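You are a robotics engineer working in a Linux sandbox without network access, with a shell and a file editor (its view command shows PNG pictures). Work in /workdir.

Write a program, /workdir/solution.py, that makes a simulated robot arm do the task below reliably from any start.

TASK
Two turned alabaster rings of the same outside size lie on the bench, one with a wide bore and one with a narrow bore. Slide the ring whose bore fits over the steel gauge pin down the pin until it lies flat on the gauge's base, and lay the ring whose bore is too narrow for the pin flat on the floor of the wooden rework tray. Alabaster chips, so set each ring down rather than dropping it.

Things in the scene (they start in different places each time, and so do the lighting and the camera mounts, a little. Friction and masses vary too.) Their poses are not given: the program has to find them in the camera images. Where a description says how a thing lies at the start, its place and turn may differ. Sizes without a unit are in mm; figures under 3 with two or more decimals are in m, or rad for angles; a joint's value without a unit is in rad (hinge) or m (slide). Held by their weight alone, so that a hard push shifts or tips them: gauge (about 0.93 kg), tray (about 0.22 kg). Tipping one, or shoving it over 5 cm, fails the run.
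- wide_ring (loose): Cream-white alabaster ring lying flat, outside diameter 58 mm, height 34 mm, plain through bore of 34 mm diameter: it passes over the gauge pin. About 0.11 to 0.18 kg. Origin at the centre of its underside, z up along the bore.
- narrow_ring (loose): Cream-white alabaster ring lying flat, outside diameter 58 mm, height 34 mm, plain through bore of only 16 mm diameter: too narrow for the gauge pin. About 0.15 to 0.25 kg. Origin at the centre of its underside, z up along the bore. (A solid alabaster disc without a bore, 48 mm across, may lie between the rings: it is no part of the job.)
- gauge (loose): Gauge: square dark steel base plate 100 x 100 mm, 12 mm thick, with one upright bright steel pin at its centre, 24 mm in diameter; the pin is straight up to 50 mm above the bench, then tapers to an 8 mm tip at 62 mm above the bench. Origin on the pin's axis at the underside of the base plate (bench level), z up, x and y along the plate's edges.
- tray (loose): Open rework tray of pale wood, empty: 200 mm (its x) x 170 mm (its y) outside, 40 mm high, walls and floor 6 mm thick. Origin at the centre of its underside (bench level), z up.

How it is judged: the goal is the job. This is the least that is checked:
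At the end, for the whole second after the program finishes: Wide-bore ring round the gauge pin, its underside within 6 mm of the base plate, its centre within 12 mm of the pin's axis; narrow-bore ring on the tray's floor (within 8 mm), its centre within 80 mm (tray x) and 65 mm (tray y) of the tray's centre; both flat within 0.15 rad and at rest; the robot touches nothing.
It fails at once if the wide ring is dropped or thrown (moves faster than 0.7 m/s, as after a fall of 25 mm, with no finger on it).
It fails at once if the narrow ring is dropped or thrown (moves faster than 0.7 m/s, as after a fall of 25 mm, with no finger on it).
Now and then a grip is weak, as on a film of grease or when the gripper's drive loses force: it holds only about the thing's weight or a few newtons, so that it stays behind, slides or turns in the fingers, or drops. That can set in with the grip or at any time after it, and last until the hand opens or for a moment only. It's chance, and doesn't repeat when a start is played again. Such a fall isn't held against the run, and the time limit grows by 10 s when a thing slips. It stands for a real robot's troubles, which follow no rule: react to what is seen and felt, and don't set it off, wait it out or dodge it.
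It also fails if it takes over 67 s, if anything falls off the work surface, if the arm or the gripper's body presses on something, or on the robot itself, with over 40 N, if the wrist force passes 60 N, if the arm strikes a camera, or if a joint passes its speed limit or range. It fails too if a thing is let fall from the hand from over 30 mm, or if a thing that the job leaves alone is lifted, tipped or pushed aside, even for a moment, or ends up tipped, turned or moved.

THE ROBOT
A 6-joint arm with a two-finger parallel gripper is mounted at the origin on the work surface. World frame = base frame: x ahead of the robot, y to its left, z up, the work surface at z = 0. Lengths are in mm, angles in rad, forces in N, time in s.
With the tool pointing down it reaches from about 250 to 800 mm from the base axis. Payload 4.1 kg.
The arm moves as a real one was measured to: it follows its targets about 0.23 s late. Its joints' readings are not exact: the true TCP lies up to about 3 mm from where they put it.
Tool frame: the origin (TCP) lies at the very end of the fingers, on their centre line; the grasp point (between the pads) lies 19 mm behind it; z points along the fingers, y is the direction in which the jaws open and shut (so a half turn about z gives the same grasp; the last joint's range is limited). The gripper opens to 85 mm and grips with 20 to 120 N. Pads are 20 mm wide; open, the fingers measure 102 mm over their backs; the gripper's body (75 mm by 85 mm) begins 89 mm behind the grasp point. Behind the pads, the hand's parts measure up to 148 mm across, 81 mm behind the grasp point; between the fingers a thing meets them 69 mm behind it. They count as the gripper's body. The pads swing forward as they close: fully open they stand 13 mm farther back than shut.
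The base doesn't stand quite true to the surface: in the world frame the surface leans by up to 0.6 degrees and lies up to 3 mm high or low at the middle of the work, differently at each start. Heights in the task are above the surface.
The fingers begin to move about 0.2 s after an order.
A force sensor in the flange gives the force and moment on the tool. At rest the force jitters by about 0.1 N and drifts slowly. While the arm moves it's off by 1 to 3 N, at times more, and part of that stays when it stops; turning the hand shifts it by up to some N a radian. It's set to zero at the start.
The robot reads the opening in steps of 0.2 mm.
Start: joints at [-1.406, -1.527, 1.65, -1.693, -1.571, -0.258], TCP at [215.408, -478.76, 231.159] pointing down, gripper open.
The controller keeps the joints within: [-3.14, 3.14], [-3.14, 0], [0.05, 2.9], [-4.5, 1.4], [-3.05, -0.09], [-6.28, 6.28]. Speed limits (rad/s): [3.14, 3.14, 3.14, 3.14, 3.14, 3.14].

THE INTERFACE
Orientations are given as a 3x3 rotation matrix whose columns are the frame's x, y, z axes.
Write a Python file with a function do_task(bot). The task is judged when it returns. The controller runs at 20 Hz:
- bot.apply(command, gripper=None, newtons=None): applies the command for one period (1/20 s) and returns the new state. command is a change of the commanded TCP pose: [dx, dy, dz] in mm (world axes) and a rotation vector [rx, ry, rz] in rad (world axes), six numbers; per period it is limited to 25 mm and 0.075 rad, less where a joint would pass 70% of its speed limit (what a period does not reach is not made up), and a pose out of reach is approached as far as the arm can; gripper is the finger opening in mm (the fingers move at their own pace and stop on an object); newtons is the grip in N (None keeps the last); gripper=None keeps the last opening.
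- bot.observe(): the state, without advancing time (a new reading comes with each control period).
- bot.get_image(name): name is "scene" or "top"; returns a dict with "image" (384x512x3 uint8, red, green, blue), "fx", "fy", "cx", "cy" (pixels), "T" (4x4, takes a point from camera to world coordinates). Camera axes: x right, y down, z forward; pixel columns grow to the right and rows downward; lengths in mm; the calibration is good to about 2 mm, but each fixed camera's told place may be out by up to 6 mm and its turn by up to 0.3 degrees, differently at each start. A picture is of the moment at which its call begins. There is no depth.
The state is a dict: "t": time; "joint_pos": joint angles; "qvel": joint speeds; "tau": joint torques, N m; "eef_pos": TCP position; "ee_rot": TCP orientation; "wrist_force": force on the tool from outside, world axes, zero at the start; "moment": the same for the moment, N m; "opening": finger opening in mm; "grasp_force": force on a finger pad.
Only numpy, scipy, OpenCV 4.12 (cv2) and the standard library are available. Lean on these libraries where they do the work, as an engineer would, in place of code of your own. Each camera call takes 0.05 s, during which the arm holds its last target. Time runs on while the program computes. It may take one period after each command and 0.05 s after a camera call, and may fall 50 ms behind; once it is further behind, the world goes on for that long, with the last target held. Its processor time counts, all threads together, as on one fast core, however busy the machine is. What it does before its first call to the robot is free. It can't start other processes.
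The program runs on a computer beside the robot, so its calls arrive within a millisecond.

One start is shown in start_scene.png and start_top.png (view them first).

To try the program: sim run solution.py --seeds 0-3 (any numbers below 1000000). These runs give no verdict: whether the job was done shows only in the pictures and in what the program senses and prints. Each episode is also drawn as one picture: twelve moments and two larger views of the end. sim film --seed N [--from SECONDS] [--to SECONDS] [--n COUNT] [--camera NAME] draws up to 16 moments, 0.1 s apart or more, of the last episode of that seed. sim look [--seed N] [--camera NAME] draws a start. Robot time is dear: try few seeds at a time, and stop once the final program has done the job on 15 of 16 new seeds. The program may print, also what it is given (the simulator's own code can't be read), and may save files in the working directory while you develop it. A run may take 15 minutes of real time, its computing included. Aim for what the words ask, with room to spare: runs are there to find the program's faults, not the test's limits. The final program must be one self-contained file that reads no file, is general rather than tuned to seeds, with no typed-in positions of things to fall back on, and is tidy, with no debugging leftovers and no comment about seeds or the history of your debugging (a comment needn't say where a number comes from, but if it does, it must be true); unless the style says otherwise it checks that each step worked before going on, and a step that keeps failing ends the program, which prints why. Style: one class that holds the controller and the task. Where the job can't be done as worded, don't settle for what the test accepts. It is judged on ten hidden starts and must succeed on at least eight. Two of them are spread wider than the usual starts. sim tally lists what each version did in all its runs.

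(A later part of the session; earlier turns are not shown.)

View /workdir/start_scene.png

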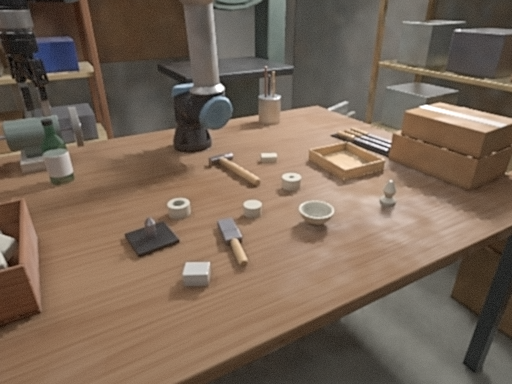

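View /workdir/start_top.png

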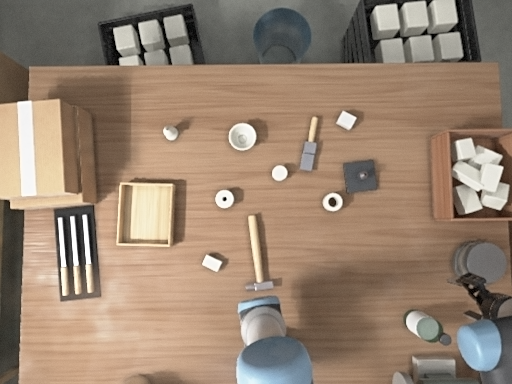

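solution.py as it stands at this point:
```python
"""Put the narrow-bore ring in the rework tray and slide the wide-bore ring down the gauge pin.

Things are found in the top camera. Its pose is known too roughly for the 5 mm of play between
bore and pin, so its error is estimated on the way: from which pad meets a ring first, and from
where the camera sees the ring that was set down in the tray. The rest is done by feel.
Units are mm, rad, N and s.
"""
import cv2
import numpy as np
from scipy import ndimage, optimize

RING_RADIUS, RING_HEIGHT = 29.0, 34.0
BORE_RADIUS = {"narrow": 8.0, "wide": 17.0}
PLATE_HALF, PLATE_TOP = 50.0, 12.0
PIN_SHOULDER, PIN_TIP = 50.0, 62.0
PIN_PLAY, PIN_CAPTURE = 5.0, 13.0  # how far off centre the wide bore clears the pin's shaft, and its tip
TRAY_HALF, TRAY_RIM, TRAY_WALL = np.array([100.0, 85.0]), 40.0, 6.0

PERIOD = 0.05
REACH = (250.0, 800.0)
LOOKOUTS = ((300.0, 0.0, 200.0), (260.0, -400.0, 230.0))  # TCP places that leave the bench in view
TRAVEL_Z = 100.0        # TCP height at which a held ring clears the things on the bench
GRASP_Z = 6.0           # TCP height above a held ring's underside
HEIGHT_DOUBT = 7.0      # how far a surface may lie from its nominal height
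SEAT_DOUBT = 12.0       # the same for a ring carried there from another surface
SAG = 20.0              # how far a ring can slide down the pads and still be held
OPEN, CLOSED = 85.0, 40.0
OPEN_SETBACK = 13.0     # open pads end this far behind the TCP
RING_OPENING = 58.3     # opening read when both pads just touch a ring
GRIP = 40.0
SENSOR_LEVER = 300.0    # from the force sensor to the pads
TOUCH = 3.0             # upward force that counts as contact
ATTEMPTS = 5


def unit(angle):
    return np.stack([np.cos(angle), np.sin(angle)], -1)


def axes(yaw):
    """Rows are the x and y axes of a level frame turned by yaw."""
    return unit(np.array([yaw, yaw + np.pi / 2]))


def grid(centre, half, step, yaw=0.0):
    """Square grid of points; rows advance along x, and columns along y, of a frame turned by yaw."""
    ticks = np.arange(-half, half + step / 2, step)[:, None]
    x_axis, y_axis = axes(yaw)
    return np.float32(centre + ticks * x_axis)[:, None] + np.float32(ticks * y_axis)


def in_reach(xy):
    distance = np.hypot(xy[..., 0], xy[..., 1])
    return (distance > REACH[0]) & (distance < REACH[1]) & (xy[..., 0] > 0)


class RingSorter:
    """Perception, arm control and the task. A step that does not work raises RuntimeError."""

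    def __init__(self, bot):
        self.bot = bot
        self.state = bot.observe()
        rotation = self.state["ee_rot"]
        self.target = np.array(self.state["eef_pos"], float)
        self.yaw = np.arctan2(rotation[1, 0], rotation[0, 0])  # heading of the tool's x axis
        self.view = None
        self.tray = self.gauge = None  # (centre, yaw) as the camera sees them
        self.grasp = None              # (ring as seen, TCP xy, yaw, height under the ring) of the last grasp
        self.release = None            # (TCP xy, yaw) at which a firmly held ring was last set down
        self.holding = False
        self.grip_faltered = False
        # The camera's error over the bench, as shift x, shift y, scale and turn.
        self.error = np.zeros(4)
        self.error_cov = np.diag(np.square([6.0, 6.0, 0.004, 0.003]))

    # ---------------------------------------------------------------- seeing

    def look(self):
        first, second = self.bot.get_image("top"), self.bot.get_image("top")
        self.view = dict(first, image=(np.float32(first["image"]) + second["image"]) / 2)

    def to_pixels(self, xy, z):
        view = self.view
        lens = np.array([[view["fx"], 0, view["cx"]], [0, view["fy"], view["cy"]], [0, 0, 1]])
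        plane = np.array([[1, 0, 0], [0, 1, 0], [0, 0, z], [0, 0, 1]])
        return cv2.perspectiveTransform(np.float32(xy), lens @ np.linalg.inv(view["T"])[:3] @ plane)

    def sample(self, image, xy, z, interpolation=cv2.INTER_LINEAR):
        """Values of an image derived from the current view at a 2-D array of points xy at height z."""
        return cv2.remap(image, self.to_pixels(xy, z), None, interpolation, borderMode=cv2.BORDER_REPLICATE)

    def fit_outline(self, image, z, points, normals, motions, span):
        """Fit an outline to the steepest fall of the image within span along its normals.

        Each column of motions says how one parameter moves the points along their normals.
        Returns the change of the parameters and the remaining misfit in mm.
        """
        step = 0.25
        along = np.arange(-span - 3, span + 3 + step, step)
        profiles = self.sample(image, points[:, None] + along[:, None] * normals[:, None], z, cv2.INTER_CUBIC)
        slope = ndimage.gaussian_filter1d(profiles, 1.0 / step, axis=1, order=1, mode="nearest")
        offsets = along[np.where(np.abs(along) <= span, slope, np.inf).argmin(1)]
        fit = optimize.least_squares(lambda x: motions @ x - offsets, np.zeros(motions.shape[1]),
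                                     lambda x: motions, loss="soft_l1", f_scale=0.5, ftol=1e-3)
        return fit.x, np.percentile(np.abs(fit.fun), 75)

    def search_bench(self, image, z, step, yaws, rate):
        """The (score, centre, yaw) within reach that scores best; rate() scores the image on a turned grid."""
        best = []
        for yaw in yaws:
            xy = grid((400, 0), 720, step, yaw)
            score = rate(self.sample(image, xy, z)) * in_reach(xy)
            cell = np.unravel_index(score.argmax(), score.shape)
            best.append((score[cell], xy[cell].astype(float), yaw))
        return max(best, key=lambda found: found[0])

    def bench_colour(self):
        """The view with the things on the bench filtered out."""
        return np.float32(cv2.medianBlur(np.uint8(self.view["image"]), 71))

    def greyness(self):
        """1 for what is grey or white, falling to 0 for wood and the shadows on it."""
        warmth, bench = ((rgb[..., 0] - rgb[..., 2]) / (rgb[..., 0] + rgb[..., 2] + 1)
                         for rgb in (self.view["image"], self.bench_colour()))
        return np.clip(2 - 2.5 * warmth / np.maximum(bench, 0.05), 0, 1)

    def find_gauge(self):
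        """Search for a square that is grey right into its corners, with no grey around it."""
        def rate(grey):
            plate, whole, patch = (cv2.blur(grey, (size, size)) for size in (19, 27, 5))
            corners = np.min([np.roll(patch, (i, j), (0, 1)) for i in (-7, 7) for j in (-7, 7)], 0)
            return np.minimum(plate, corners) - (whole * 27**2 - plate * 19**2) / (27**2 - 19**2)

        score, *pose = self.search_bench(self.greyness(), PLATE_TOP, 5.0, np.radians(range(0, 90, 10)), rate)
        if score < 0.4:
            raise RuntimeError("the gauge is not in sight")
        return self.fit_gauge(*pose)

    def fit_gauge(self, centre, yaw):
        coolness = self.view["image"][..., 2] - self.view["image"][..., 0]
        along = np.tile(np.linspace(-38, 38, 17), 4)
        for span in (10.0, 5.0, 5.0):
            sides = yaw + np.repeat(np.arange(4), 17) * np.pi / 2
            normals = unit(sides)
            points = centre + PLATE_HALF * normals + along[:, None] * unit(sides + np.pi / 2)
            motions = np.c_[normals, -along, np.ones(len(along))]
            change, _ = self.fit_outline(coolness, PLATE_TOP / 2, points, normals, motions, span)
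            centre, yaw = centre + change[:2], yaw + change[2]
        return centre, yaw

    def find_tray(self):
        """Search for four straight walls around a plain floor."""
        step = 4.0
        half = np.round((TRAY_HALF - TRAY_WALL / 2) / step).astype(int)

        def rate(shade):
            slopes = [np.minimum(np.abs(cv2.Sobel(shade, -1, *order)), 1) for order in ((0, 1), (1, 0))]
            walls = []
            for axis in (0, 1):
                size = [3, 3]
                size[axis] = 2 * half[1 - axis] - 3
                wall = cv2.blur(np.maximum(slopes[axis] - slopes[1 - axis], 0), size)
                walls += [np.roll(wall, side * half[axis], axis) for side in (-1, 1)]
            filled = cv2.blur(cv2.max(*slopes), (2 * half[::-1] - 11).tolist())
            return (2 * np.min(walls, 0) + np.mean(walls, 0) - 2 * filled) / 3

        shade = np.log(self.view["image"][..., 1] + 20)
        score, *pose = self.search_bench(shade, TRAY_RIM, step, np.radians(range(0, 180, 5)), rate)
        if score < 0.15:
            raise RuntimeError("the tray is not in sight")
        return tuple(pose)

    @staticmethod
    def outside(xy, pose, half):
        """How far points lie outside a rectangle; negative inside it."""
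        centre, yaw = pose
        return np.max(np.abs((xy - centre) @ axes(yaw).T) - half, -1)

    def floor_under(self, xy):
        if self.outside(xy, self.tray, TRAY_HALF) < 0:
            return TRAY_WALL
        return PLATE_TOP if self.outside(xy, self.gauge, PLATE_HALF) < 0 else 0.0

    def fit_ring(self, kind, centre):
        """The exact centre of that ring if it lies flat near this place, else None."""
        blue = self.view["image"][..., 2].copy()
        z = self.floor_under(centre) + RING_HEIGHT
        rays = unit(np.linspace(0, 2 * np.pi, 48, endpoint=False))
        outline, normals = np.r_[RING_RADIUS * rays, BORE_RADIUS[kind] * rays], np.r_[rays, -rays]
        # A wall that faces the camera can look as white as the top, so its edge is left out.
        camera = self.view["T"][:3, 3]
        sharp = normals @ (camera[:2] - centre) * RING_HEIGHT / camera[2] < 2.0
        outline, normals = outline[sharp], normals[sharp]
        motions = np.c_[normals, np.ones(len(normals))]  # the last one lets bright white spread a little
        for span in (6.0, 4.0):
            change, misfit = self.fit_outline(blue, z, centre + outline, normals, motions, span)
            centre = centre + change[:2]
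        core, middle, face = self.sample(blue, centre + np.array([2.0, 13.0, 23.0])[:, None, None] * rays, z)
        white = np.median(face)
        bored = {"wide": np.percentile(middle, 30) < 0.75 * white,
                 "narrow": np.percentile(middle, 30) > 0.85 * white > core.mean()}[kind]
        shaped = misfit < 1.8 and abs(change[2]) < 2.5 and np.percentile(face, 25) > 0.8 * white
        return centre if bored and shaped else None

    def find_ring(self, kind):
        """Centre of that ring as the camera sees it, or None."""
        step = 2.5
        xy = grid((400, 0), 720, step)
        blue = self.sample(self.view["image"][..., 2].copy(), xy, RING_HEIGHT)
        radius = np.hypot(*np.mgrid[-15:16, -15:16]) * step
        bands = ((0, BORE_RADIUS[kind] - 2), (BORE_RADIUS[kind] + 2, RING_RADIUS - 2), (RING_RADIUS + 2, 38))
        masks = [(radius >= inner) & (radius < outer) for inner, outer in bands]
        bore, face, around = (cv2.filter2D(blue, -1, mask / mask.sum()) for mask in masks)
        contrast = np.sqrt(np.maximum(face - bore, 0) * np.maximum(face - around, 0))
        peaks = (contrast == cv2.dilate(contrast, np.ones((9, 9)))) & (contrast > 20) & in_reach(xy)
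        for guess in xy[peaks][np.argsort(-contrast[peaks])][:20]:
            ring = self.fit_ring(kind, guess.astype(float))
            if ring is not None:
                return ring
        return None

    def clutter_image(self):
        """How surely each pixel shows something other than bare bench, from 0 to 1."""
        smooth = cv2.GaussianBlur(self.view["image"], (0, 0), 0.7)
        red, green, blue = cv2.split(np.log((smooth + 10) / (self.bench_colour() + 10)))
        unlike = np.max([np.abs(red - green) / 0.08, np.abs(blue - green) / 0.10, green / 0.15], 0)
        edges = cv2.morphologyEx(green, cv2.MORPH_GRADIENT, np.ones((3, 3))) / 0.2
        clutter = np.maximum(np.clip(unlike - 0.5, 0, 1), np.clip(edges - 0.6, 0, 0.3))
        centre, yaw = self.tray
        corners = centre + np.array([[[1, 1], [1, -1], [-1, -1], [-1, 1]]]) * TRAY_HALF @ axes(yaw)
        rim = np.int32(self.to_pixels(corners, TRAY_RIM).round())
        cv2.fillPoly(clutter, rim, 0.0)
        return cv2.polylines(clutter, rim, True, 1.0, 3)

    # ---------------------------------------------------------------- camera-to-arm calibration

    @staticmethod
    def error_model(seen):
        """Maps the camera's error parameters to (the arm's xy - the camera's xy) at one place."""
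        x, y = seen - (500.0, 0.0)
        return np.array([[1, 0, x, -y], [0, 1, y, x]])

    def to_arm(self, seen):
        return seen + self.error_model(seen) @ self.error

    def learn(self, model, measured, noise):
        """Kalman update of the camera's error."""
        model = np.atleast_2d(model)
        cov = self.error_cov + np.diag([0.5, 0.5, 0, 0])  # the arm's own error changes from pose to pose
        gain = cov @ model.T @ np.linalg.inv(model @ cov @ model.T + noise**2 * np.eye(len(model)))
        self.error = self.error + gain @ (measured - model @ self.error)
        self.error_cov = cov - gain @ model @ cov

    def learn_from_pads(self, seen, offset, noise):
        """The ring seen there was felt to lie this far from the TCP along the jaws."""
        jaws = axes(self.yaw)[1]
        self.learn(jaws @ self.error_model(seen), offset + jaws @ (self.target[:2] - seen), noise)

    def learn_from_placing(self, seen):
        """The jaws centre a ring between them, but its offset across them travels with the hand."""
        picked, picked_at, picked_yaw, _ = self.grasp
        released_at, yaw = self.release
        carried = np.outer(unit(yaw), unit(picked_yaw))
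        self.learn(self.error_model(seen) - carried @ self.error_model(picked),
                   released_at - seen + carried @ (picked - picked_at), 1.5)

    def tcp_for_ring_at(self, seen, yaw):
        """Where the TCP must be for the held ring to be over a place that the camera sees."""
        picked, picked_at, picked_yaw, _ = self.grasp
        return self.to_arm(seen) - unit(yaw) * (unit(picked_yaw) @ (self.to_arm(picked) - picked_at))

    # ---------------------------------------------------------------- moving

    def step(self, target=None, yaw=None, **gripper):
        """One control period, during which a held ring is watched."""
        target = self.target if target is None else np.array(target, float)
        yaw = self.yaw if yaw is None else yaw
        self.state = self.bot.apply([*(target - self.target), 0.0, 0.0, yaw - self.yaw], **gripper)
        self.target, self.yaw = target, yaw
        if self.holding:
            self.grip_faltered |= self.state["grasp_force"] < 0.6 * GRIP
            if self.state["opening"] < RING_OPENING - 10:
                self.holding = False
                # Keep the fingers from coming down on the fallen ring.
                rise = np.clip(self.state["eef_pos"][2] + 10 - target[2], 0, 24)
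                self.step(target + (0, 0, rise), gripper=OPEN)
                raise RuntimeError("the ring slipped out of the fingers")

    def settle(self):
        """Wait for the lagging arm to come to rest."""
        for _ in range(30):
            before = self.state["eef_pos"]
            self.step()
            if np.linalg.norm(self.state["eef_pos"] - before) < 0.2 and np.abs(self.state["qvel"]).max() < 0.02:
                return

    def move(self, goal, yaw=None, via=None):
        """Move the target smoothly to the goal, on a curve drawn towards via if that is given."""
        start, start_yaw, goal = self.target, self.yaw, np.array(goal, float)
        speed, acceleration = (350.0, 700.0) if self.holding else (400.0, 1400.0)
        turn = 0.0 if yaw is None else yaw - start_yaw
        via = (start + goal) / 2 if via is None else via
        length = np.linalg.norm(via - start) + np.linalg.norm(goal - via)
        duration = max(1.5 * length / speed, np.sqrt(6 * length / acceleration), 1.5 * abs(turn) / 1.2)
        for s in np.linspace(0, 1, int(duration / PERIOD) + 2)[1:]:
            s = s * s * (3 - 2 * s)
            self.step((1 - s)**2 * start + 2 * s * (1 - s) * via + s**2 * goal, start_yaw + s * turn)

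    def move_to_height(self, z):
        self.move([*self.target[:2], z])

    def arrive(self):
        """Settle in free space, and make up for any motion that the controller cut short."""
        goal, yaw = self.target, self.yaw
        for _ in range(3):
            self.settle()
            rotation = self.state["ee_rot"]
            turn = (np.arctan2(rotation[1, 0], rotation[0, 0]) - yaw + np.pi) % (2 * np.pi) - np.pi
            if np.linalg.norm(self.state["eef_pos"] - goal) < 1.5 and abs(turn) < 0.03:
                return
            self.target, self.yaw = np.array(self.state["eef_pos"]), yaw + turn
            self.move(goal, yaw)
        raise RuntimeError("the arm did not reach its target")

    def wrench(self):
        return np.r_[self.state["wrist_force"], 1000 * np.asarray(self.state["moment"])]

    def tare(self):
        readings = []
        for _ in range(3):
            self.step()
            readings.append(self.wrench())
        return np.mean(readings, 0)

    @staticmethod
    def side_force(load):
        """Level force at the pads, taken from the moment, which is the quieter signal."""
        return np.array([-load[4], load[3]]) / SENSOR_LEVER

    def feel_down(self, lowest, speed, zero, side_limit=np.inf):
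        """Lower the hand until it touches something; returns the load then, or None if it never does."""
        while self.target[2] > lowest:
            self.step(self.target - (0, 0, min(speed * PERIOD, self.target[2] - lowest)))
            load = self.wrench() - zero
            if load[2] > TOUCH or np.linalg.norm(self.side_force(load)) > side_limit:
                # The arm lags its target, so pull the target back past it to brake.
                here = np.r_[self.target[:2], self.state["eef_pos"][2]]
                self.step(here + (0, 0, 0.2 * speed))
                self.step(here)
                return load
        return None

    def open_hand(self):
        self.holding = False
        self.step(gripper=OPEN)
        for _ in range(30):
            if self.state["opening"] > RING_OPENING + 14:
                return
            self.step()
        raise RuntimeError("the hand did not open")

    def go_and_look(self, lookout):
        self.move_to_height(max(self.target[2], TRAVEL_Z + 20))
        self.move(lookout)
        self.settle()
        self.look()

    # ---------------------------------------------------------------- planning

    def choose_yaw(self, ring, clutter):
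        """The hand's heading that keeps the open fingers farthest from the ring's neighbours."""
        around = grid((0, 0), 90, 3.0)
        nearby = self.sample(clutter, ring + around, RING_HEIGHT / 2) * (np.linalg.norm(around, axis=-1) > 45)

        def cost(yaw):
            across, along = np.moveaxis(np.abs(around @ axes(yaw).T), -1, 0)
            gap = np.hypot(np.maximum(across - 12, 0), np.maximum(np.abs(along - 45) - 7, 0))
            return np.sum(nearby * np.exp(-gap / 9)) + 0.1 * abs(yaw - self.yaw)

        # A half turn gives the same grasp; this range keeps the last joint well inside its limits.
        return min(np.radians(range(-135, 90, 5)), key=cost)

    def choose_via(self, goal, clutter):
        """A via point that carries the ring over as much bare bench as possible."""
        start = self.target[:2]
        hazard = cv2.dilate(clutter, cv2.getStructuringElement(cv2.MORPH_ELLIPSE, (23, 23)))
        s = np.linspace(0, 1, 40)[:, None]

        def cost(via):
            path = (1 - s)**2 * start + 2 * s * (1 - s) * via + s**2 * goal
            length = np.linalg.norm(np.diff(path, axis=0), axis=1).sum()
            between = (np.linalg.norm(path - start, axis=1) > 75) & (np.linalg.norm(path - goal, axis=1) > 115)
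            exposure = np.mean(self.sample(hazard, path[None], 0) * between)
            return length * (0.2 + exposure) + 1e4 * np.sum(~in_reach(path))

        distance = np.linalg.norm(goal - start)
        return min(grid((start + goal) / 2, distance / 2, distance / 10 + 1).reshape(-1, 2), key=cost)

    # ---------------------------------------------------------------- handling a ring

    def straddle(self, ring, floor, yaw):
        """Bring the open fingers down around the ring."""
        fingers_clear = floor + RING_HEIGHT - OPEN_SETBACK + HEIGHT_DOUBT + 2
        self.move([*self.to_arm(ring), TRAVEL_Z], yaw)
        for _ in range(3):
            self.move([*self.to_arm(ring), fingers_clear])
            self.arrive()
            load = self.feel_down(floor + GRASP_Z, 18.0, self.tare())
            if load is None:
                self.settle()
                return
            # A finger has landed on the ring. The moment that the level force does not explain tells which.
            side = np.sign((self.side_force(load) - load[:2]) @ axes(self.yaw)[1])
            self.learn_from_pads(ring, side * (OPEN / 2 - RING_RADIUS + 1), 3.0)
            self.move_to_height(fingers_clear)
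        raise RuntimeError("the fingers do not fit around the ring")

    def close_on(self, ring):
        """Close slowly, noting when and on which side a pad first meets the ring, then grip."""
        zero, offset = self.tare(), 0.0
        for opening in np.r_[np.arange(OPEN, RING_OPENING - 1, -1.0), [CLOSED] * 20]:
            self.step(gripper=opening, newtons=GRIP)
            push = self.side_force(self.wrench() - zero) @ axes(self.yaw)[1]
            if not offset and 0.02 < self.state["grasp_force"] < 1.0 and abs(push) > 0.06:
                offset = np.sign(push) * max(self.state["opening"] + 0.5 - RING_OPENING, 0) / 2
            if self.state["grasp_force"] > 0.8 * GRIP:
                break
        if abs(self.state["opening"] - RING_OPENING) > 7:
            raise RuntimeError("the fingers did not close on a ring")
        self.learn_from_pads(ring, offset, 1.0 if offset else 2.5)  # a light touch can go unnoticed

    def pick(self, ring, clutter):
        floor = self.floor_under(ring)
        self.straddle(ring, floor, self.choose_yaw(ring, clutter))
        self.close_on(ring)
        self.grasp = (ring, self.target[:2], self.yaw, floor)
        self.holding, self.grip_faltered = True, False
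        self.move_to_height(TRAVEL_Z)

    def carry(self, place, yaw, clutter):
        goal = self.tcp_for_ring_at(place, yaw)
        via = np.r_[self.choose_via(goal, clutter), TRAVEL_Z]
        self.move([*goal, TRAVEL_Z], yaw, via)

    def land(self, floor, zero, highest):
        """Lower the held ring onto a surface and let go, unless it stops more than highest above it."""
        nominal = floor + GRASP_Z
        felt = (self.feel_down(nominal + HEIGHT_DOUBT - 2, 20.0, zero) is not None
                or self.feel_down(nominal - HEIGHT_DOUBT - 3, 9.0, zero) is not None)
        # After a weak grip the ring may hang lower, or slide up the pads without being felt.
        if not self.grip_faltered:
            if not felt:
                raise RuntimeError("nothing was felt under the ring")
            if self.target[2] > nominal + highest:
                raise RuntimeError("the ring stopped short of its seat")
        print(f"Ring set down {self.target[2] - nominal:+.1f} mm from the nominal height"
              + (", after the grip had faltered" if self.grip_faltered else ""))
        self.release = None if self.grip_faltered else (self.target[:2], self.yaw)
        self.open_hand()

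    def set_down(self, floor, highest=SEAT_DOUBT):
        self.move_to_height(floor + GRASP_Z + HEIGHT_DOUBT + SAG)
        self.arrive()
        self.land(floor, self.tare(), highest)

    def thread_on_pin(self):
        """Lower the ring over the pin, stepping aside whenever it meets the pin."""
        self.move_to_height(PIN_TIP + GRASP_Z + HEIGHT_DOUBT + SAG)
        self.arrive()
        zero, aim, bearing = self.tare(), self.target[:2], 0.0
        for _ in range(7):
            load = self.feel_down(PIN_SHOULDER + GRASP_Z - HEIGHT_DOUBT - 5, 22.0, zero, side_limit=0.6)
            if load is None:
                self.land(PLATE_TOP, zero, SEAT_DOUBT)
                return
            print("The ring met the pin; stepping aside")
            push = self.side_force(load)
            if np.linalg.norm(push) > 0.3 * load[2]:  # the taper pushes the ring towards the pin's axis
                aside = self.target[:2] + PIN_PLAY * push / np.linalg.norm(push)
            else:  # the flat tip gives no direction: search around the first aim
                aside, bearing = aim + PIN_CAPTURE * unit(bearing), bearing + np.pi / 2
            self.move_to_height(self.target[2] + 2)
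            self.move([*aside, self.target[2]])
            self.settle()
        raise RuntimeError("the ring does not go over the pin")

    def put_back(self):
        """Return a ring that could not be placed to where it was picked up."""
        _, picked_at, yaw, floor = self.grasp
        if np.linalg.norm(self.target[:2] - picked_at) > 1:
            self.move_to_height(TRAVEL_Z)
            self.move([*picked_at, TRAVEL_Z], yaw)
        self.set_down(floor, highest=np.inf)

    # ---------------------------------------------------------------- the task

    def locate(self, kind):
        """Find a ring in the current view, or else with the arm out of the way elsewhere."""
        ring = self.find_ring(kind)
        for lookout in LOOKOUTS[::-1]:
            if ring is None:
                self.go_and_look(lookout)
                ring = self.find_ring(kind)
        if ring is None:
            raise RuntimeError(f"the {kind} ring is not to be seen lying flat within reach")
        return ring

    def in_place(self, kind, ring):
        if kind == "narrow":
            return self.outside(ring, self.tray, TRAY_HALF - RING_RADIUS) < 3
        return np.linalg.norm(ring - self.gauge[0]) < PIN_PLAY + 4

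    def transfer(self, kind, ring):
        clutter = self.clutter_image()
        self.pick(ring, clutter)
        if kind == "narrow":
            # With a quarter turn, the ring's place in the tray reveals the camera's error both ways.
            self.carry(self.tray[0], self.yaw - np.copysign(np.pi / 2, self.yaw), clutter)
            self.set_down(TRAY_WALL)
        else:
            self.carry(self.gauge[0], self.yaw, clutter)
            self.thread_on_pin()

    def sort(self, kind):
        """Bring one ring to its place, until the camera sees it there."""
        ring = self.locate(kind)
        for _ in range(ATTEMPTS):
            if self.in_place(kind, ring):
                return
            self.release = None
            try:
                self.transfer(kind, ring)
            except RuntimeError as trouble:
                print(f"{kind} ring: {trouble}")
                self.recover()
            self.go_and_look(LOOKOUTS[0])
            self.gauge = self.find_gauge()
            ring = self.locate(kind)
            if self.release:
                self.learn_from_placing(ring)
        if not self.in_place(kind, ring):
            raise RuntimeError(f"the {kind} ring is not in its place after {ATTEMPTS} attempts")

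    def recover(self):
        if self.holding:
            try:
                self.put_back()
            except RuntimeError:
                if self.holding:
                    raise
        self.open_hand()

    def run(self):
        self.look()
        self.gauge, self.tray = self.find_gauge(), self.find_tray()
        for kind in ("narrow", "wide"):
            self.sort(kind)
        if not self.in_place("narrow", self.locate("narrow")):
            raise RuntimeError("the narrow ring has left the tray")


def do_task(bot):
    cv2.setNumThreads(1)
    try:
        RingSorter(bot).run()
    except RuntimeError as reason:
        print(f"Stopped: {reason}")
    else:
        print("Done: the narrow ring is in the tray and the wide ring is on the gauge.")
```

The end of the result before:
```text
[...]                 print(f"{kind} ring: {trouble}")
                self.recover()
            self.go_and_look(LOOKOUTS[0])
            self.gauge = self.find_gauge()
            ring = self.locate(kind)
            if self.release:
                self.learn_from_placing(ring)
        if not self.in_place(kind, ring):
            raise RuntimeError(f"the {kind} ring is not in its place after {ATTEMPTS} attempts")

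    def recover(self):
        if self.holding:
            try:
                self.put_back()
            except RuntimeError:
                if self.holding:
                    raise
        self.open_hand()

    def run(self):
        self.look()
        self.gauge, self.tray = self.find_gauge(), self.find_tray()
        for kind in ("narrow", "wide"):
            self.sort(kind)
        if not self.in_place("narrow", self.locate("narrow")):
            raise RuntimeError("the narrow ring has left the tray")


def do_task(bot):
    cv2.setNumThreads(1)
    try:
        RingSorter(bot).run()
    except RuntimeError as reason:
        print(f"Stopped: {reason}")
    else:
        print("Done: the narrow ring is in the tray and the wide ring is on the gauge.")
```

```bash
cd /workdir; python3 - <<'E'
s=open('solution.py').read()
a='''        if np.linalg.norm(self.target[:2] - picked_at) > 1:
            self.move_to_height(TRAVEL_Z)
            self.move([*picked_at, TRAVEL_Z], yaw)
'''
assert a in s
s=s.replace(a,'''        self.move_to_height(TRAVEL_Z)
        self.move([*picked_at, TRAVEL_Z], yaw)
''')
s=s.replace('''    def recover(self):
''','''    def recover(self):
        """Free the hand after a failed step. A ring that cannot be put back is kept rather than dropped."""
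''')
s=s.replace('''    def wrench(self):
''','''    def wrench(self):
        """Force and moment on the tool, in N and N mm."""
''')
open('solution.py','w').write(s)
E
sed -n 1,235p solution.py; sim run solution.py --seeds 5000-5007
```

```text
"""Put the narrow-bore ring in the rework tray and slide the wide-bore ring down the gauge pin.

Things are found in the top camera. Its pose is known too roughly for the 5 mm of play between
bore and pin, so its error is estimated on the way: from which pad meets a ring first, and from
where the camera sees the ring that was set down in the tray. The rest is done by feel.
Units are mm, rad, N and s.
"""
import cv2
import numpy as np
from scipy import ndimage, optimize

RING_RADIUS, RING_HEIGHT = 29.0, 34.0
BORE_RADIUS = {"narrow": 8.0, "wide": 17.0}
PLATE_HALF, PLATE_TOP = 50.0, 12.0
PIN_SHOULDER, PIN_TIP = 50.0, 62.0
PIN_PLAY, PIN_CAPTURE = 5.0, 13.0  # how far off centre the wide bore clears the pin's shaft, and its tip
TRAY_HALF, TRAY_RIM, TRAY_WALL = np.array([100.0, 85.0]), 40.0, 6.0

PERIOD = 0.05
REACH = (250.0, 800.0)
LOOKOUTS = ((300.0, 0.0, 200.0), (260.0, -400.0, 230.0))  # TCP places that leave the bench in view
TRAVEL_Z = 100.0        # TCP height at which a held ring clears the things on the bench
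GRASP_Z = 6.0           # TCP height above a held ring's underside
HEIGHT_DOUBT = 7.0      # how far a surface may lie from its nominal height
SEAT_DOUBT = 12.0       # the same for a ring carried there from another surface
SAG = 20.0              # how far a ring can slide down the pads and still be held
OPEN, CLOSED = 85.0, 40.0
OPEN_SETBACK = 13.0     # open pads end this far behind the TCP
RING_OPENING = 58.3     # opening read when both pads just touch a ring
GRIP = 40.0
SENSOR_LEVER = 300.0    # from the force sensor to the pads
TOUCH = 3.0             # upward force that counts as contact
ATTEMPTS = 5


def unit(angle):
    return np.stack([np.cos(angle), np.sin(angle)], -1)


def axes(yaw):
    """Rows are the x and y axes of a level frame turned by yaw."""
    return unit(np.array([yaw, yaw + np.pi / 2]))


def grid(centre, half, step, yaw=0.0):
    """Square grid of points; rows advance along x, and columns along y, of a frame turned by yaw."""
    ticks = np.arange(-half, half + step / 2, step)[:, None]
    x_axis, y_axis = axes(yaw)
    return np.float32(centre + ticks * x_axis)[:, None] + np.float32(ticks * y_axis)


def in_reach(xy):
    distance = np.hypot(xy[..., 0], xy[..., 1])
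    return (distance > REACH[0]) & (distance < REACH[1]) & (xy[..., 0] > 0)


class RingSorter:
    """Perception, arm control and the task. A step that does not work raises RuntimeError."""

    def __init__(self, bot):
        self.bot = bot
        self.state = bot.observe()
        rotation = self.state["ee_rot"]
        self.target = np.array(self.state["eef_pos"], float)
        self.yaw = np.arctan2(rotation[1, 0], rotation[0, 0])  # heading of the tool's x axis
        self.view = None
        self.tray = self.gauge = None  # (centre, yaw) as the camera sees them
        self.grasp = None              # (ring as seen, TCP xy, yaw, height under the ring) of the last grasp
        self.release = None            # (TCP xy, yaw) at which a firmly held ring was last set down
        self.holding = False
        self.grip_faltered = False
        # The camera's error over the bench, as shift x, shift y, scale and turn.
        self.error = np.zeros(4)
        self.error_cov = np.diag(np.square([6.0, 6.0, 0.004, 0.003]))

    # ---------------------------------------------------------------- seeing

    def look(self):
        first, second = self.bot.get_image("top"), self.bot.get_image("top")
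        self.view = dict(first, image=(np.float32(first["image"]) + second["image"]) / 2)

    def to_pixels(self, xy, z):
        view = self.view
        lens = np.array([[view["fx"], 0, view["cx"]], [0, view["fy"], view["cy"]], [0, 0, 1]])
        plane = np.array([[1, 0, 0], [0, 1, 0], [0, 0, z], [0, 0, 1]])
        return cv2.perspectiveTransform(np.float32(xy), lens @ np.linalg.inv(view["T"])[:3] @ plane)

    def sample(self, image, xy, z, interpolation=cv2.INTER_LINEAR):
        """Values of an image derived from the current view at a 2-D array of points xy at height z."""
        return cv2.remap(image, self.to_pixels(xy, z), None, interpolation, borderMode=cv2.BORDER_REPLICATE)

    def fit_outline(self, image, z, points, normals, motions, span):
        """Fit an outline to the steepest fall of the image within span along its normals.

        Each column of motions says how one parameter moves the points along their normals.
        Returns the change of the parameters and the remaining misfit in mm.
        """
        step = 0.25
        along = np.arange(-span - 3, span + 3 + step, step)
        profiles = self.sample(image, points[:, None] + along[:, None] * normals[:, None], z, cv2.INTER_CUBIC)
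        slope = ndimage.gaussian_filter1d(profiles, 1.0 / step, axis=1, order=1, mode="nearest")
        offsets = along[np.where(np.abs(along) <= span, slope, np.inf).argmin(1)]
        fit = optimize.least_squares(lambda x: motions @ x - offsets, np.zeros(motions.shape[1]),
                                     lambda x: motions, loss="soft_l1", f_scale=0.5, ftol=1e-3)
        return fit.x, np.percentile(np.abs(fit.fun), 75)

    def search_bench(self, image, z, step, yaws, rate):
        """The (score, centre, yaw) within reach that scores best; rate() scores the image on a turned grid."""
        best = []
        for yaw in yaws:
            xy = grid((400, 0), 720, step, yaw)
            score = rate(self.sample(image, xy, z)) * in_reach(xy)
            cell = np.unravel_index(score.argmax(), score.shape)
            best.append((score[cell], xy[cell].astype(float), yaw))
        return max(best, key=lambda found: found[0])

    def bench_colour(self):
        """The view with the things on the bench filtered out."""
        return np.float32(cv2.medianBlur(np.uint8(self.view["image"]), 71))

    def greyness(self):
        """1 for what is grey or white, falling to 0 for wood and the shadows on it."""
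        warmth, bench = ((rgb[..., 0] - rgb[..., 2]) / (rgb[..., 0] + rgb[..., 2] + 1)
                         for rgb in (self.view["image"], self.bench_colour()))
        return np.clip(2 - 2.5 * warmth / np.maximum(bench, 0.05), 0, 1)

    def find_gauge(self):
        """Search for a square that is grey right into its corners, with no grey around it."""
        def rate(grey):
            plate, whole, patch = (cv2.blur(grey, (size, size)) for size in (19, 27, 5))
            corners = np.min([np.roll(patch, (i, j), (0, 1)) for i in (-7, 7) for j in (-7, 7)], 0)
            return np.minimum(plate, corners) - (whole * 27**2 - plate * 19**2) / (27**2 - 19**2)

        score, *pose = self.search_bench(self.greyness(), PLATE_TOP, 5.0, np.radians(range(0, 90, 10)), rate)
        if score < 0.4:
            raise RuntimeError("the gauge is not in sight")
        return self.fit_gauge(*pose)

    def fit_gauge(self, centre, yaw):
        coolness = self.view["image"][..., 2] - self.view["image"][..., 0]
        along = np.tile(np.linspace(-38, 38, 17), 4)
        for span in (10.0, 5.0, 5.0):
            sides = yaw + np.repeat(np.arange(4), 17) * np.pi / 2
            normals = unit(sides)
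            points = centre + PLATE_HALF * normals + along[:, None] * unit(sides + np.pi / 2)
            motions = np.c_[normals, -along, np.ones(len(along))]
            change, _ = self.fit_outline(coolness, PLATE_TOP / 2, points, normals, motions, span)
            centre, yaw = centre + change[:2], yaw + change[2]
        return centre, yaw

    def find_tray(self):
        """Search for four straight walls around a plain floor."""
        step = 4.0
        half = np.round((TRAY_HALF - TRAY_WALL / 2) / step).astype(int)

        def rate(shade):
            slopes = [np.minimum(np.abs(cv2.Sobel(shade, -1, *order)), 1) for order in ((0, 1), (1, 0))]
            walls = []
            for axis in (0, 1):
                size = [3, 3]
                size[axis] = 2 * half[1 - axis] - 3
                wall = cv2.blur(np.maximum(slopes[axis] - slopes[1 - axis], 0), size)
                walls += [np.roll(wall, side * half[axis], axis) for side in (-1, 1)]
            filled = cv2.blur(cv2.max(*slopes), (2 * half[::-1] - 11).tolist())
            return (2 * np.min(walls, 0) + np.mean(walls, 0) - 2 * filled) / 3

        shade = np.log(self.view["image"][..., 1] + 20)
        score, *pose = self.search_bench(shade, TRAY_RIM, step, np.radians(range(0, 180, 5)), rate)
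        if score < 0.15:
            raise RuntimeError("the tray is not in sight")
        return tuple(pose)

    @staticmethod
    def outside(xy, pose, half):
        """How far points lie outside a rectangle; negative inside it."""
        centre, yaw = pose
        return np.max(np.abs((xy - centre) @ axes(yaw).T) - half, -1)

    def floor_under(self, xy):
        if self.outside(xy, self.tray, TRAY_HALF) < 0:
            return TRAY_WALL
        return PLATE_TOP if self.outside(xy, self.gauge, PLATE_HALF) < 0 else 0.0

    def fit_ring(self, kind, centre):
        """The exact centre of that ring if it lies flat near this place, else None."""
        blue = self.view["image"][..., 2].copy()
        z = self.floor_under(centre) + RING_HEIGHT
        rays = unit(np.linspace(0, 2 * np.pi, 48, endpoint=False))
        outline, normals = np.r_[RING_RADIUS * rays, BORE_RADIUS[kind] * rays], np.r_[rays, -rays]
        # A wall that faces the camera can look as white as the top, so its edge is left out.
        camera = self.view["T"][:3, 3]
        sharp = normals @ (camera[:2] - centre) * RING_HEIGHT / camera[2] < 2.0
        outline, normals = outline[sharp], normals[sharp]
        motions = np.c_[normals, np.ones(len(normals))]  # the last one lets bright white spread a little
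        for span in (6.0, 4.0):
            change, misfit = self.fit_outline(blue, z, centre + outline, normals, motions, span)
            centre = centre + change[:2]
        core, middle, face = self.sample(blue, centre + np.array([2.0, 13.0, 23.0])[:, None, None] * rays, z)
        white = np.median(face)
        bored = {"wide": np.percentile(middle, 30) < 0.75 * white,
                 "narrow": np.percentile(middle, 30) > 0.85 * white > core.mean()}[kind]
        shaped = misfit < 1.8 and abs(change[2]) < 2.5 and np.percentile(face, 25) > 0.8 * white
        return centre if bored and shaped else None

    def find_ring(self, kind):
        """Centre of that ring as the camera sees it, or None."""
        step = 2.5
        xy = grid((400, 0), 720, step)
        blue = self.sample(self.view["image"][..., 2].copy(), xy, RING_HEIGHT)
        radius = np.hypot(*np.mgrid[-15:16, -15:16]) * step
        bands = ((0, BORE_RADIUS[kind] - 2), (BORE_RADIUS[kind] + 2, RING_RADIUS - 2), (RING_RADIUS + 2, 38))
        masks = [(radius >= inner) & (radius < outer) for inner, outer in bands]
        bore, face, around = (cv2.filter2D(blue, -1, mask / mask.sum()) for mask in masks)
        contrast = np.sqrt(np.maximum(face - bore, 0) * np.maximum(face - around, 0))
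        peaks = (contrast == cv2.dilate(contrast, np.ones((9, 9)))) & (contrast > 20) & in_reach(xy)
        for guess in xy[peaks][np.argsort(-contrast[peaks])][:20]:
            ring = self.fit_ring(kind, guess.astype(float))
            if ring is not None:
                return ring
        return None

    def clutter_image(self):
        """How surely each pixel shows something other than bare bench, from 0 to 1."""
        smooth = cv2.GaussianBlur(self.view["image"], (0, 0), 0.7)
        red, green, blue = cv2.split(np.log((smooth + 10) / (self.bench_colour() + 10)))
        unlike = np.max([np.abs(red - green) / 0.08, np.abs(blue - green) / 0.10, green / 0.15], 0)
        edges = cv2.morphologyEx(green, cv2.MORPH_GRADIENT, np.ones((3, 3))) / 0.2
        clutter = np.maximum(np.clip(unlike - 0.5, 0, 1), np.clip(edges - 0.6, 0, 0.3))
        centre, yaw = self.tray
        corners = centre + np.array([[[1, 1], [1, -1], [-1, -1], [-1, 1]]]) * TRAY_HALF @ axes(yaw)
        rim = np.int32(self.to_pixels(corners, TRAY_RIM).round())
        cv2.fillPoly(clutter, rim, 0.0)
        return cv2.polylines(clutter, rim, True, 1.0, 3)

    # ---------------------------------------------------------------- camera-to-arm calibration
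seed 5000: ran (34.93 s, 0.28 s of it while the program computed)
  peaks (forces smoothed over 0.04 s; joint_speed as a share of its limit): {'wrist_N': 14.83, 'joint_speed': 0.39}
  printed:
    Ring set down +1.6 mm from the nominal height
    Ring set down +1.0 mm from the nominal height
    Done: the narrow ring is in the tray and the wide ring is on the gauge.
seed 5001: ran (34.58 s, 0.23 s of it while the program computed)
  peaks (forces smoothed over 0.04 s; joint_speed as a share of its limit): {'wrist_N': 16.95, 'joint_speed': 0.46}
  printed:
    Ring set down +2.9 mm from the nominal height
    Ring set down -0.3 mm from the nominal height
    Done: the narrow ring is in the tray and the wide ring is on the gauge.
seed 5002: ran (37.18 s, 0.23 s of it while the program computed)
  peaks (forces smoothed over 0.04 s; joint_speed as a share of its limit): {'wrist_N': 11.08, 'joint_speed': 0.44}
  printed:
    Ring set down -2.2 mm from the nominal height
    Ring set down +4.5 mm from the nominal height
    Done: the narrow ring is in the tray and the wide ring is on the gauge.
seed 5003: ran (45.08 s, 0.18 s of it while the program computed)
  peaks (forces smoothed over 0.04 s; joint_speed as a share of its limit): {'wrist_N': 15.38, 'joint_speed': 0.4}
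  printed:
    Ring set down +0.8 mm from the nominal height
    wide ring: the ring slipped out of the fingers
    Ring set down +1.1 mm from the nominal height
    Done: the narrow ring is in the tray and the wide ring is on the gauge.
seed 5004: ran (34.41 s, 0.16 s of it while the program computed)
  peaks (forces smoothed over 0.04 s; joint_speed as a share of its limit): {'wrist_N': 17.17, 'joint_speed': 0.47}
  printed:
    Ring set down +3.4 mm from the nominal height
    Ring set down +2.9 mm from the nominal height
    Done: the narrow ring is in the tray and the wide ring is on the gauge.
seed 5005: ran (35.13 s, 0.23 s of it while the program computed)
  peaks (forces smoothed over 0.04 s; joint_speed as a share of its limit): {'wrist_N': 16.49, 'joint_speed': 0.36}
  printed:
    Ring set down +0.7 mm from the nominal height
    Ring set down +2.2 mm from the nominal height
    Done: the narrow ring is in the tray and the wide ring is on the gauge.
seed 5006: ran (46.67 s, 0.22 s of it while the program computed)
  peaks (forces smoothed over 0.04 s; joint_speed as a share of its limit): {'wrist_N': 11.53, 'joint_speed': 0.3}
  printed:
    Ring set down +0.5 mm from the nominal height
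    wide ring: the ring slipped out of the fingers
    Ring set down +1.3 mm from the nominal height
    Done: the narrow ring is in the tray and the wide ring is on the gauge.
seed 5007: ran (35.54 s, 0.14 s of it while the program computed)
  peaks (forces smoothed over 0.04 s; joint_speed as a share of its limit): {'wrist_N': 16.52, 'joint_speed': 0.5}
  printed:
    Ring set down +2.6 mm from the nominal height
    Ring set down +0.2 mm from the nominal height
    Done: the narrow ring is in the tray and the wide ring is on the gauge.
seed 5000 drawn, picture: /workdir/pics/film_71_5000.png
seed 5001 drawn, picture: /workdir/pics/film_71_5001.png
seed 5002 drawn, picture: /workdir/pics/film_71_5002.png
seed 5003 drawn, picture: /workdir/pics/film_71_5003.png
seed 5004 drawn, picture: /workdir/pics/film_71_5004.png
seed 5005 drawn, picture: /workdir/pics/film_71_5005.png
seed 5006 drawn, picture: /workdir/pics/film_71_5006.png
seed 5007 drawn, picture: /workdir/pics/film_71_5007.png
8 run
```

```bash
cd /workdir; sim run solution.py --seeds 5008-5015 | grep -v "drawn\|printed:"; for s in $(seq 5000 5015); do p=$(sim look --seed $s --camera top | cut -d' ' -f2); mv $p data/start$s.png; done
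cat > fin.py <<'E'
import cv2,numpy as np,glob
T=[];D=[]
for s in range(5000,5016):
    f=cv2.imread(glob.glob(f'pics/film_*_{s}.png')[0]); top=f[675:1125,:600]; st=cv2.resize(cv2.imread(f'data/start{s}.png'),(600,450),interpolation=cv2.INTER_CUBIC)
    a=top[90:330,100:500].copy(); cv2.putText(a,str(s),(2,14),0,.5,(255,255,255)); T.append(a)
    g0,g1=(cv2.GaussianBlur(x[...,0],(0,0),1)[90:330,100:500] for x in(st,top)); D.append(np.dstack([g1,g1,g0]))
for n,X in(('m1',T),('m2',D)): cv2.imwrite(n+'.png',np.vstack([np.hstack(X[i:i+4]) for i in range(0,16,4)]))
E
python3 fin.py; sim tally
```

View /workdir/m1.png

View /workdir/m2.png

```text
seed 5008: ran (44.55 s, 0.2 s of it while the program computed)
  peaks (forces smoothed over 0.04 s; joint_speed as a share of its limit): {'wrist_N': 12.77, 'joint_speed': 0.34}
    narrow ring: the ring slipped out of the fingers
    Ring set down +1.1 mm from the nominal height
    Ring set down +0.1 mm from the nominal height
    Done: the narrow ring is in the tray and the wide ring is on the gauge.
seed 5009: ran (35.67 s, 0.22 s of it while the program computed)
  peaks (forces smoothed over 0.04 s; joint_speed as a share of its limit): {'wrist_N': 14.75, 'joint_speed': 0.44}
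    Ring set down +0.7 mm from the nominal height
    Ring set down +2.1 mm from the nominal height
    Done: the narrow ring is in the tray and the wide ring is on the gauge.
seed 5010: ran (33.22 s, 0.23 s of it while the program computed)
  peaks (forces smoothed over 0.04 s; joint_speed as a share of its limit): {'wrist_N': 13.21, 'joint_speed': 0.46}
    Ring set down +2.1 mm from the nominal height
    Ring set down +3.2 mm from the nominal height, after the grip had faltered
    Done: the narrow ring is in the tray and the wide ring is on the gauge.
seed 5011: ran (45.08 s, 0.13 s of it while the program computed)
  peaks (forces smoothed over 0.04 s; joint_speed as a share of its limit): {'wrist_N': 13.9, 'joint_speed': 0.51}
    narrow ring: the ring slipped out of the fingers
    Ring set down -0.6 mm from the nominal height
    Ring set down +2.6 mm from the nominal height
    Done: the narrow ring is in the tray and the wide ring is on the gauge.
seed 5012: ran (34.9 s, 0.25 s of it while the program computed)
  peaks (forces smoothed over 0.04 s; joint_speed as a share of its limit): {'wrist_N': 14.81, 'joint_speed': 0.56}
    Ring set down +2.6 mm from the nominal height
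    Ring set down +0.2 mm from the nominal height
    Done: the narrow ring is in the tray and the wide ring is on the gauge.
seed 5013: ran (33.78 s, 0.18 s of it while the program computed)
  peaks (forces smoothed over 0.04 s; joint_speed as a share of its limit): {'wrist_N': 13.94, 'joint_speed': 0.47}
    Ring set down +1.6 mm from the nominal height
    Ring set down +2.1 mm from the nominal height
    Done: the narrow ring is in the tray and the wide ring is on the gauge.
seed 5014: ran (44.54 s, 0.14 s of it while the program computed)
  peaks (forces smoothed over 0.04 s; joint_speed as a share of its limit): {'wrist_N': 12.72, 'joint_speed': 0.39}
    Ring set down +1.5 mm from the nominal height
    wide ring: the ring slipped out of the fingers
    Ring set down +1.2 mm from the nominal height
    Done: the narrow ring is in the tray and the wide ring is on the gauge.
seed 5015: ran (37.48 s, 0.17 s of it while the program computed)
  peaks (forces smoothed over 0.04 s; joint_speed as a share of its limit): {'wrist_N': 13.74, 'joint_speed': 0.37}
    Ring set down +1.2 mm from the nominal height
    The ring met the pin; stepping aside
    Ring set down -1.3 mm from the nominal height
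    Done: the narrow ring is in the tray and the wide ring is on the gauge.
8 run
version 1, cap.py: 4 runs, on seeds 1-4; peak wrist force 0 N, highest fall 0 mm, largest shift of a thing to be left alone 0 mm
version 2, cap.py: 24 runs, on seeds 5-28; peak wrist force 0 N, highest fall 0 mm, largest shift of a thing to be left alone 0 mm
version 3, exp.py: 1 runs, on seeds 1; peak wrist force 26 N, highest fall 9 mm, largest shift of a thing to be left alone 0 mm
version 4, dev.py: 4 runs, on seeds 1-4; peak wrist force 16 N, highest fall 0 mm, largest shift of a thing to be left alone 0 mm
version 5, dev.py: 8 runs, on seeds 5-12; peak wrist force 18 N, highest fall 0 mm, largest shift of a thing to be left alone 0 mm
version 6, dev.py: 8 runs, on seeds 13-20; peak wrist force 18 N, highest fall 0 mm, largest shift of a thing to be left alone 0 mm
version 7, dev.py: 8 runs, on seeds 21-28; peak wrist force 32 N, highest fall 62 mm, largest shift of a thing to be left alone 0 mm
version 8, dev.py: 4 runs, on seeds 25-28; peak wrist force 30 N, highest fall 0 mm, largest shift of a thing to be left alone 0 mm
version 9, dev.py: 2 runs, on seeds 27-28; peak wrist force 15 N, highest fall 0 mm, largest shift of a thing to be left alone 0 mm
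version 10, solution.py as it stands: 16 runs, on seeds 5000-5015; peak wrist force 17 N, highest fall 0 mm, largest shift of a thing to be left alone 0 mm
```

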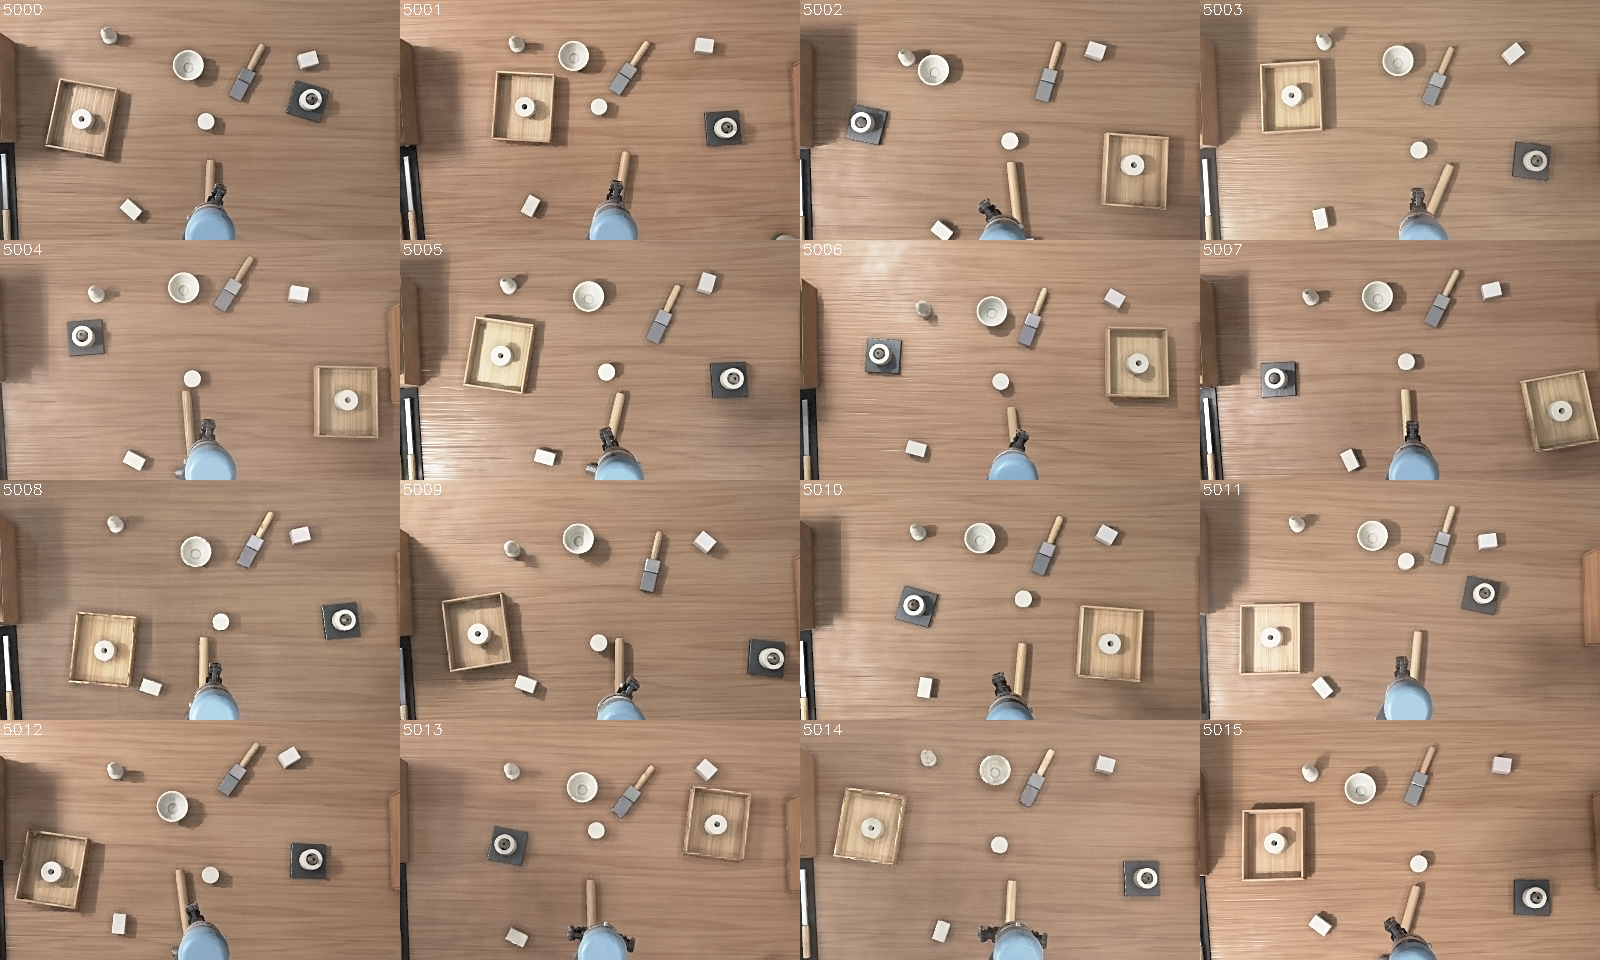

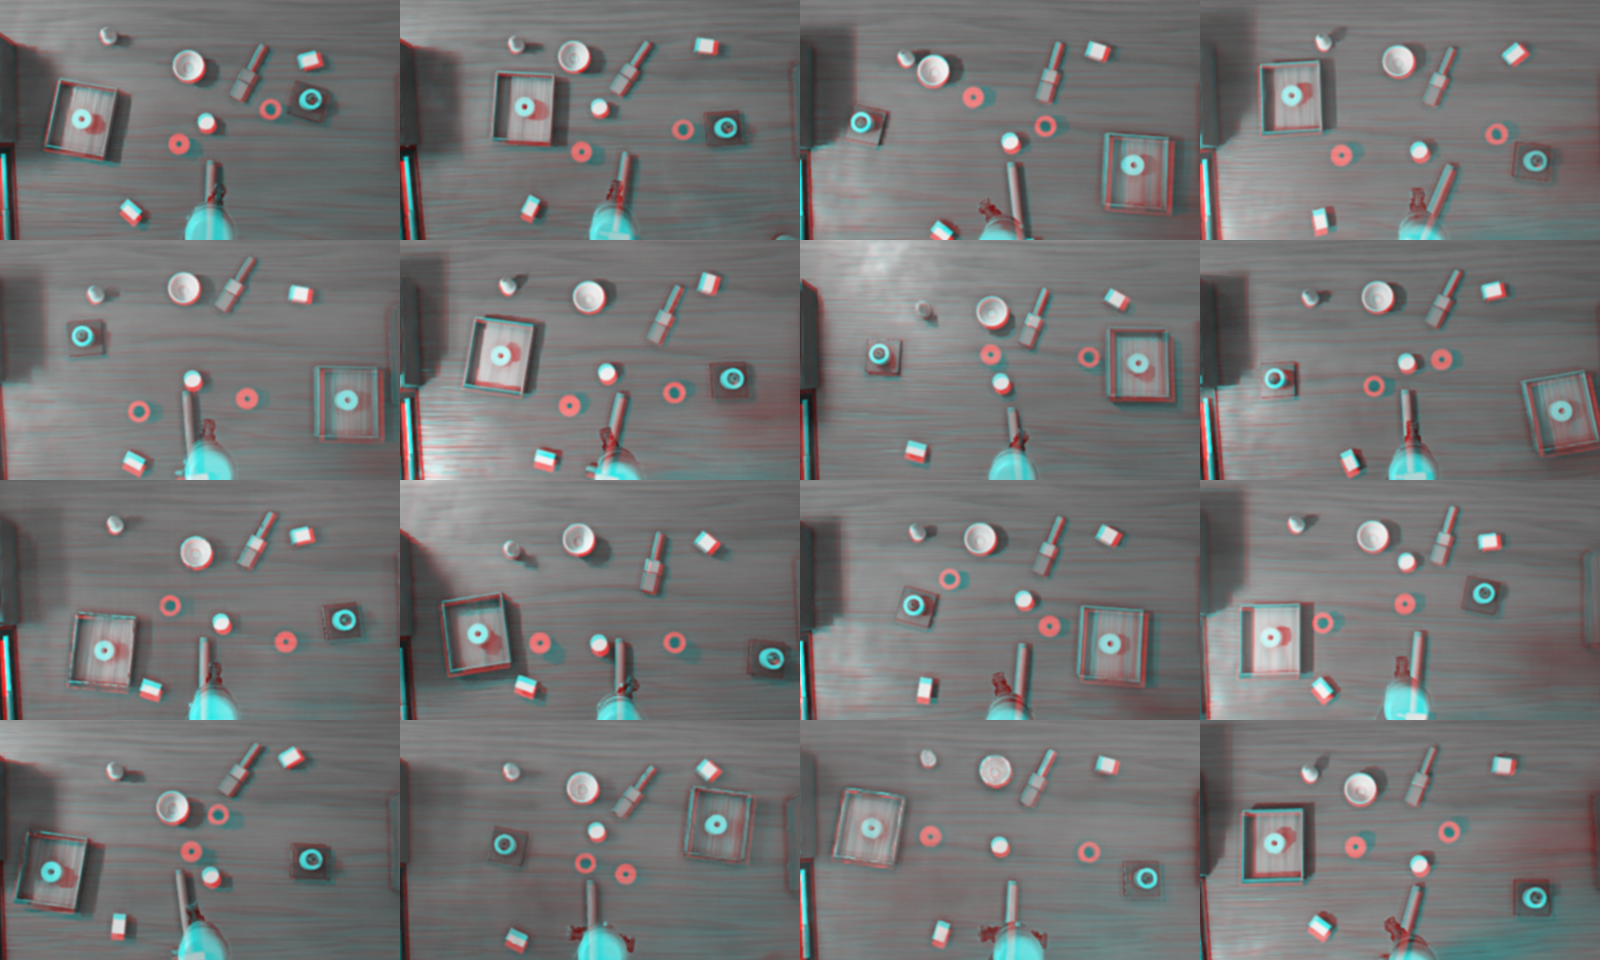

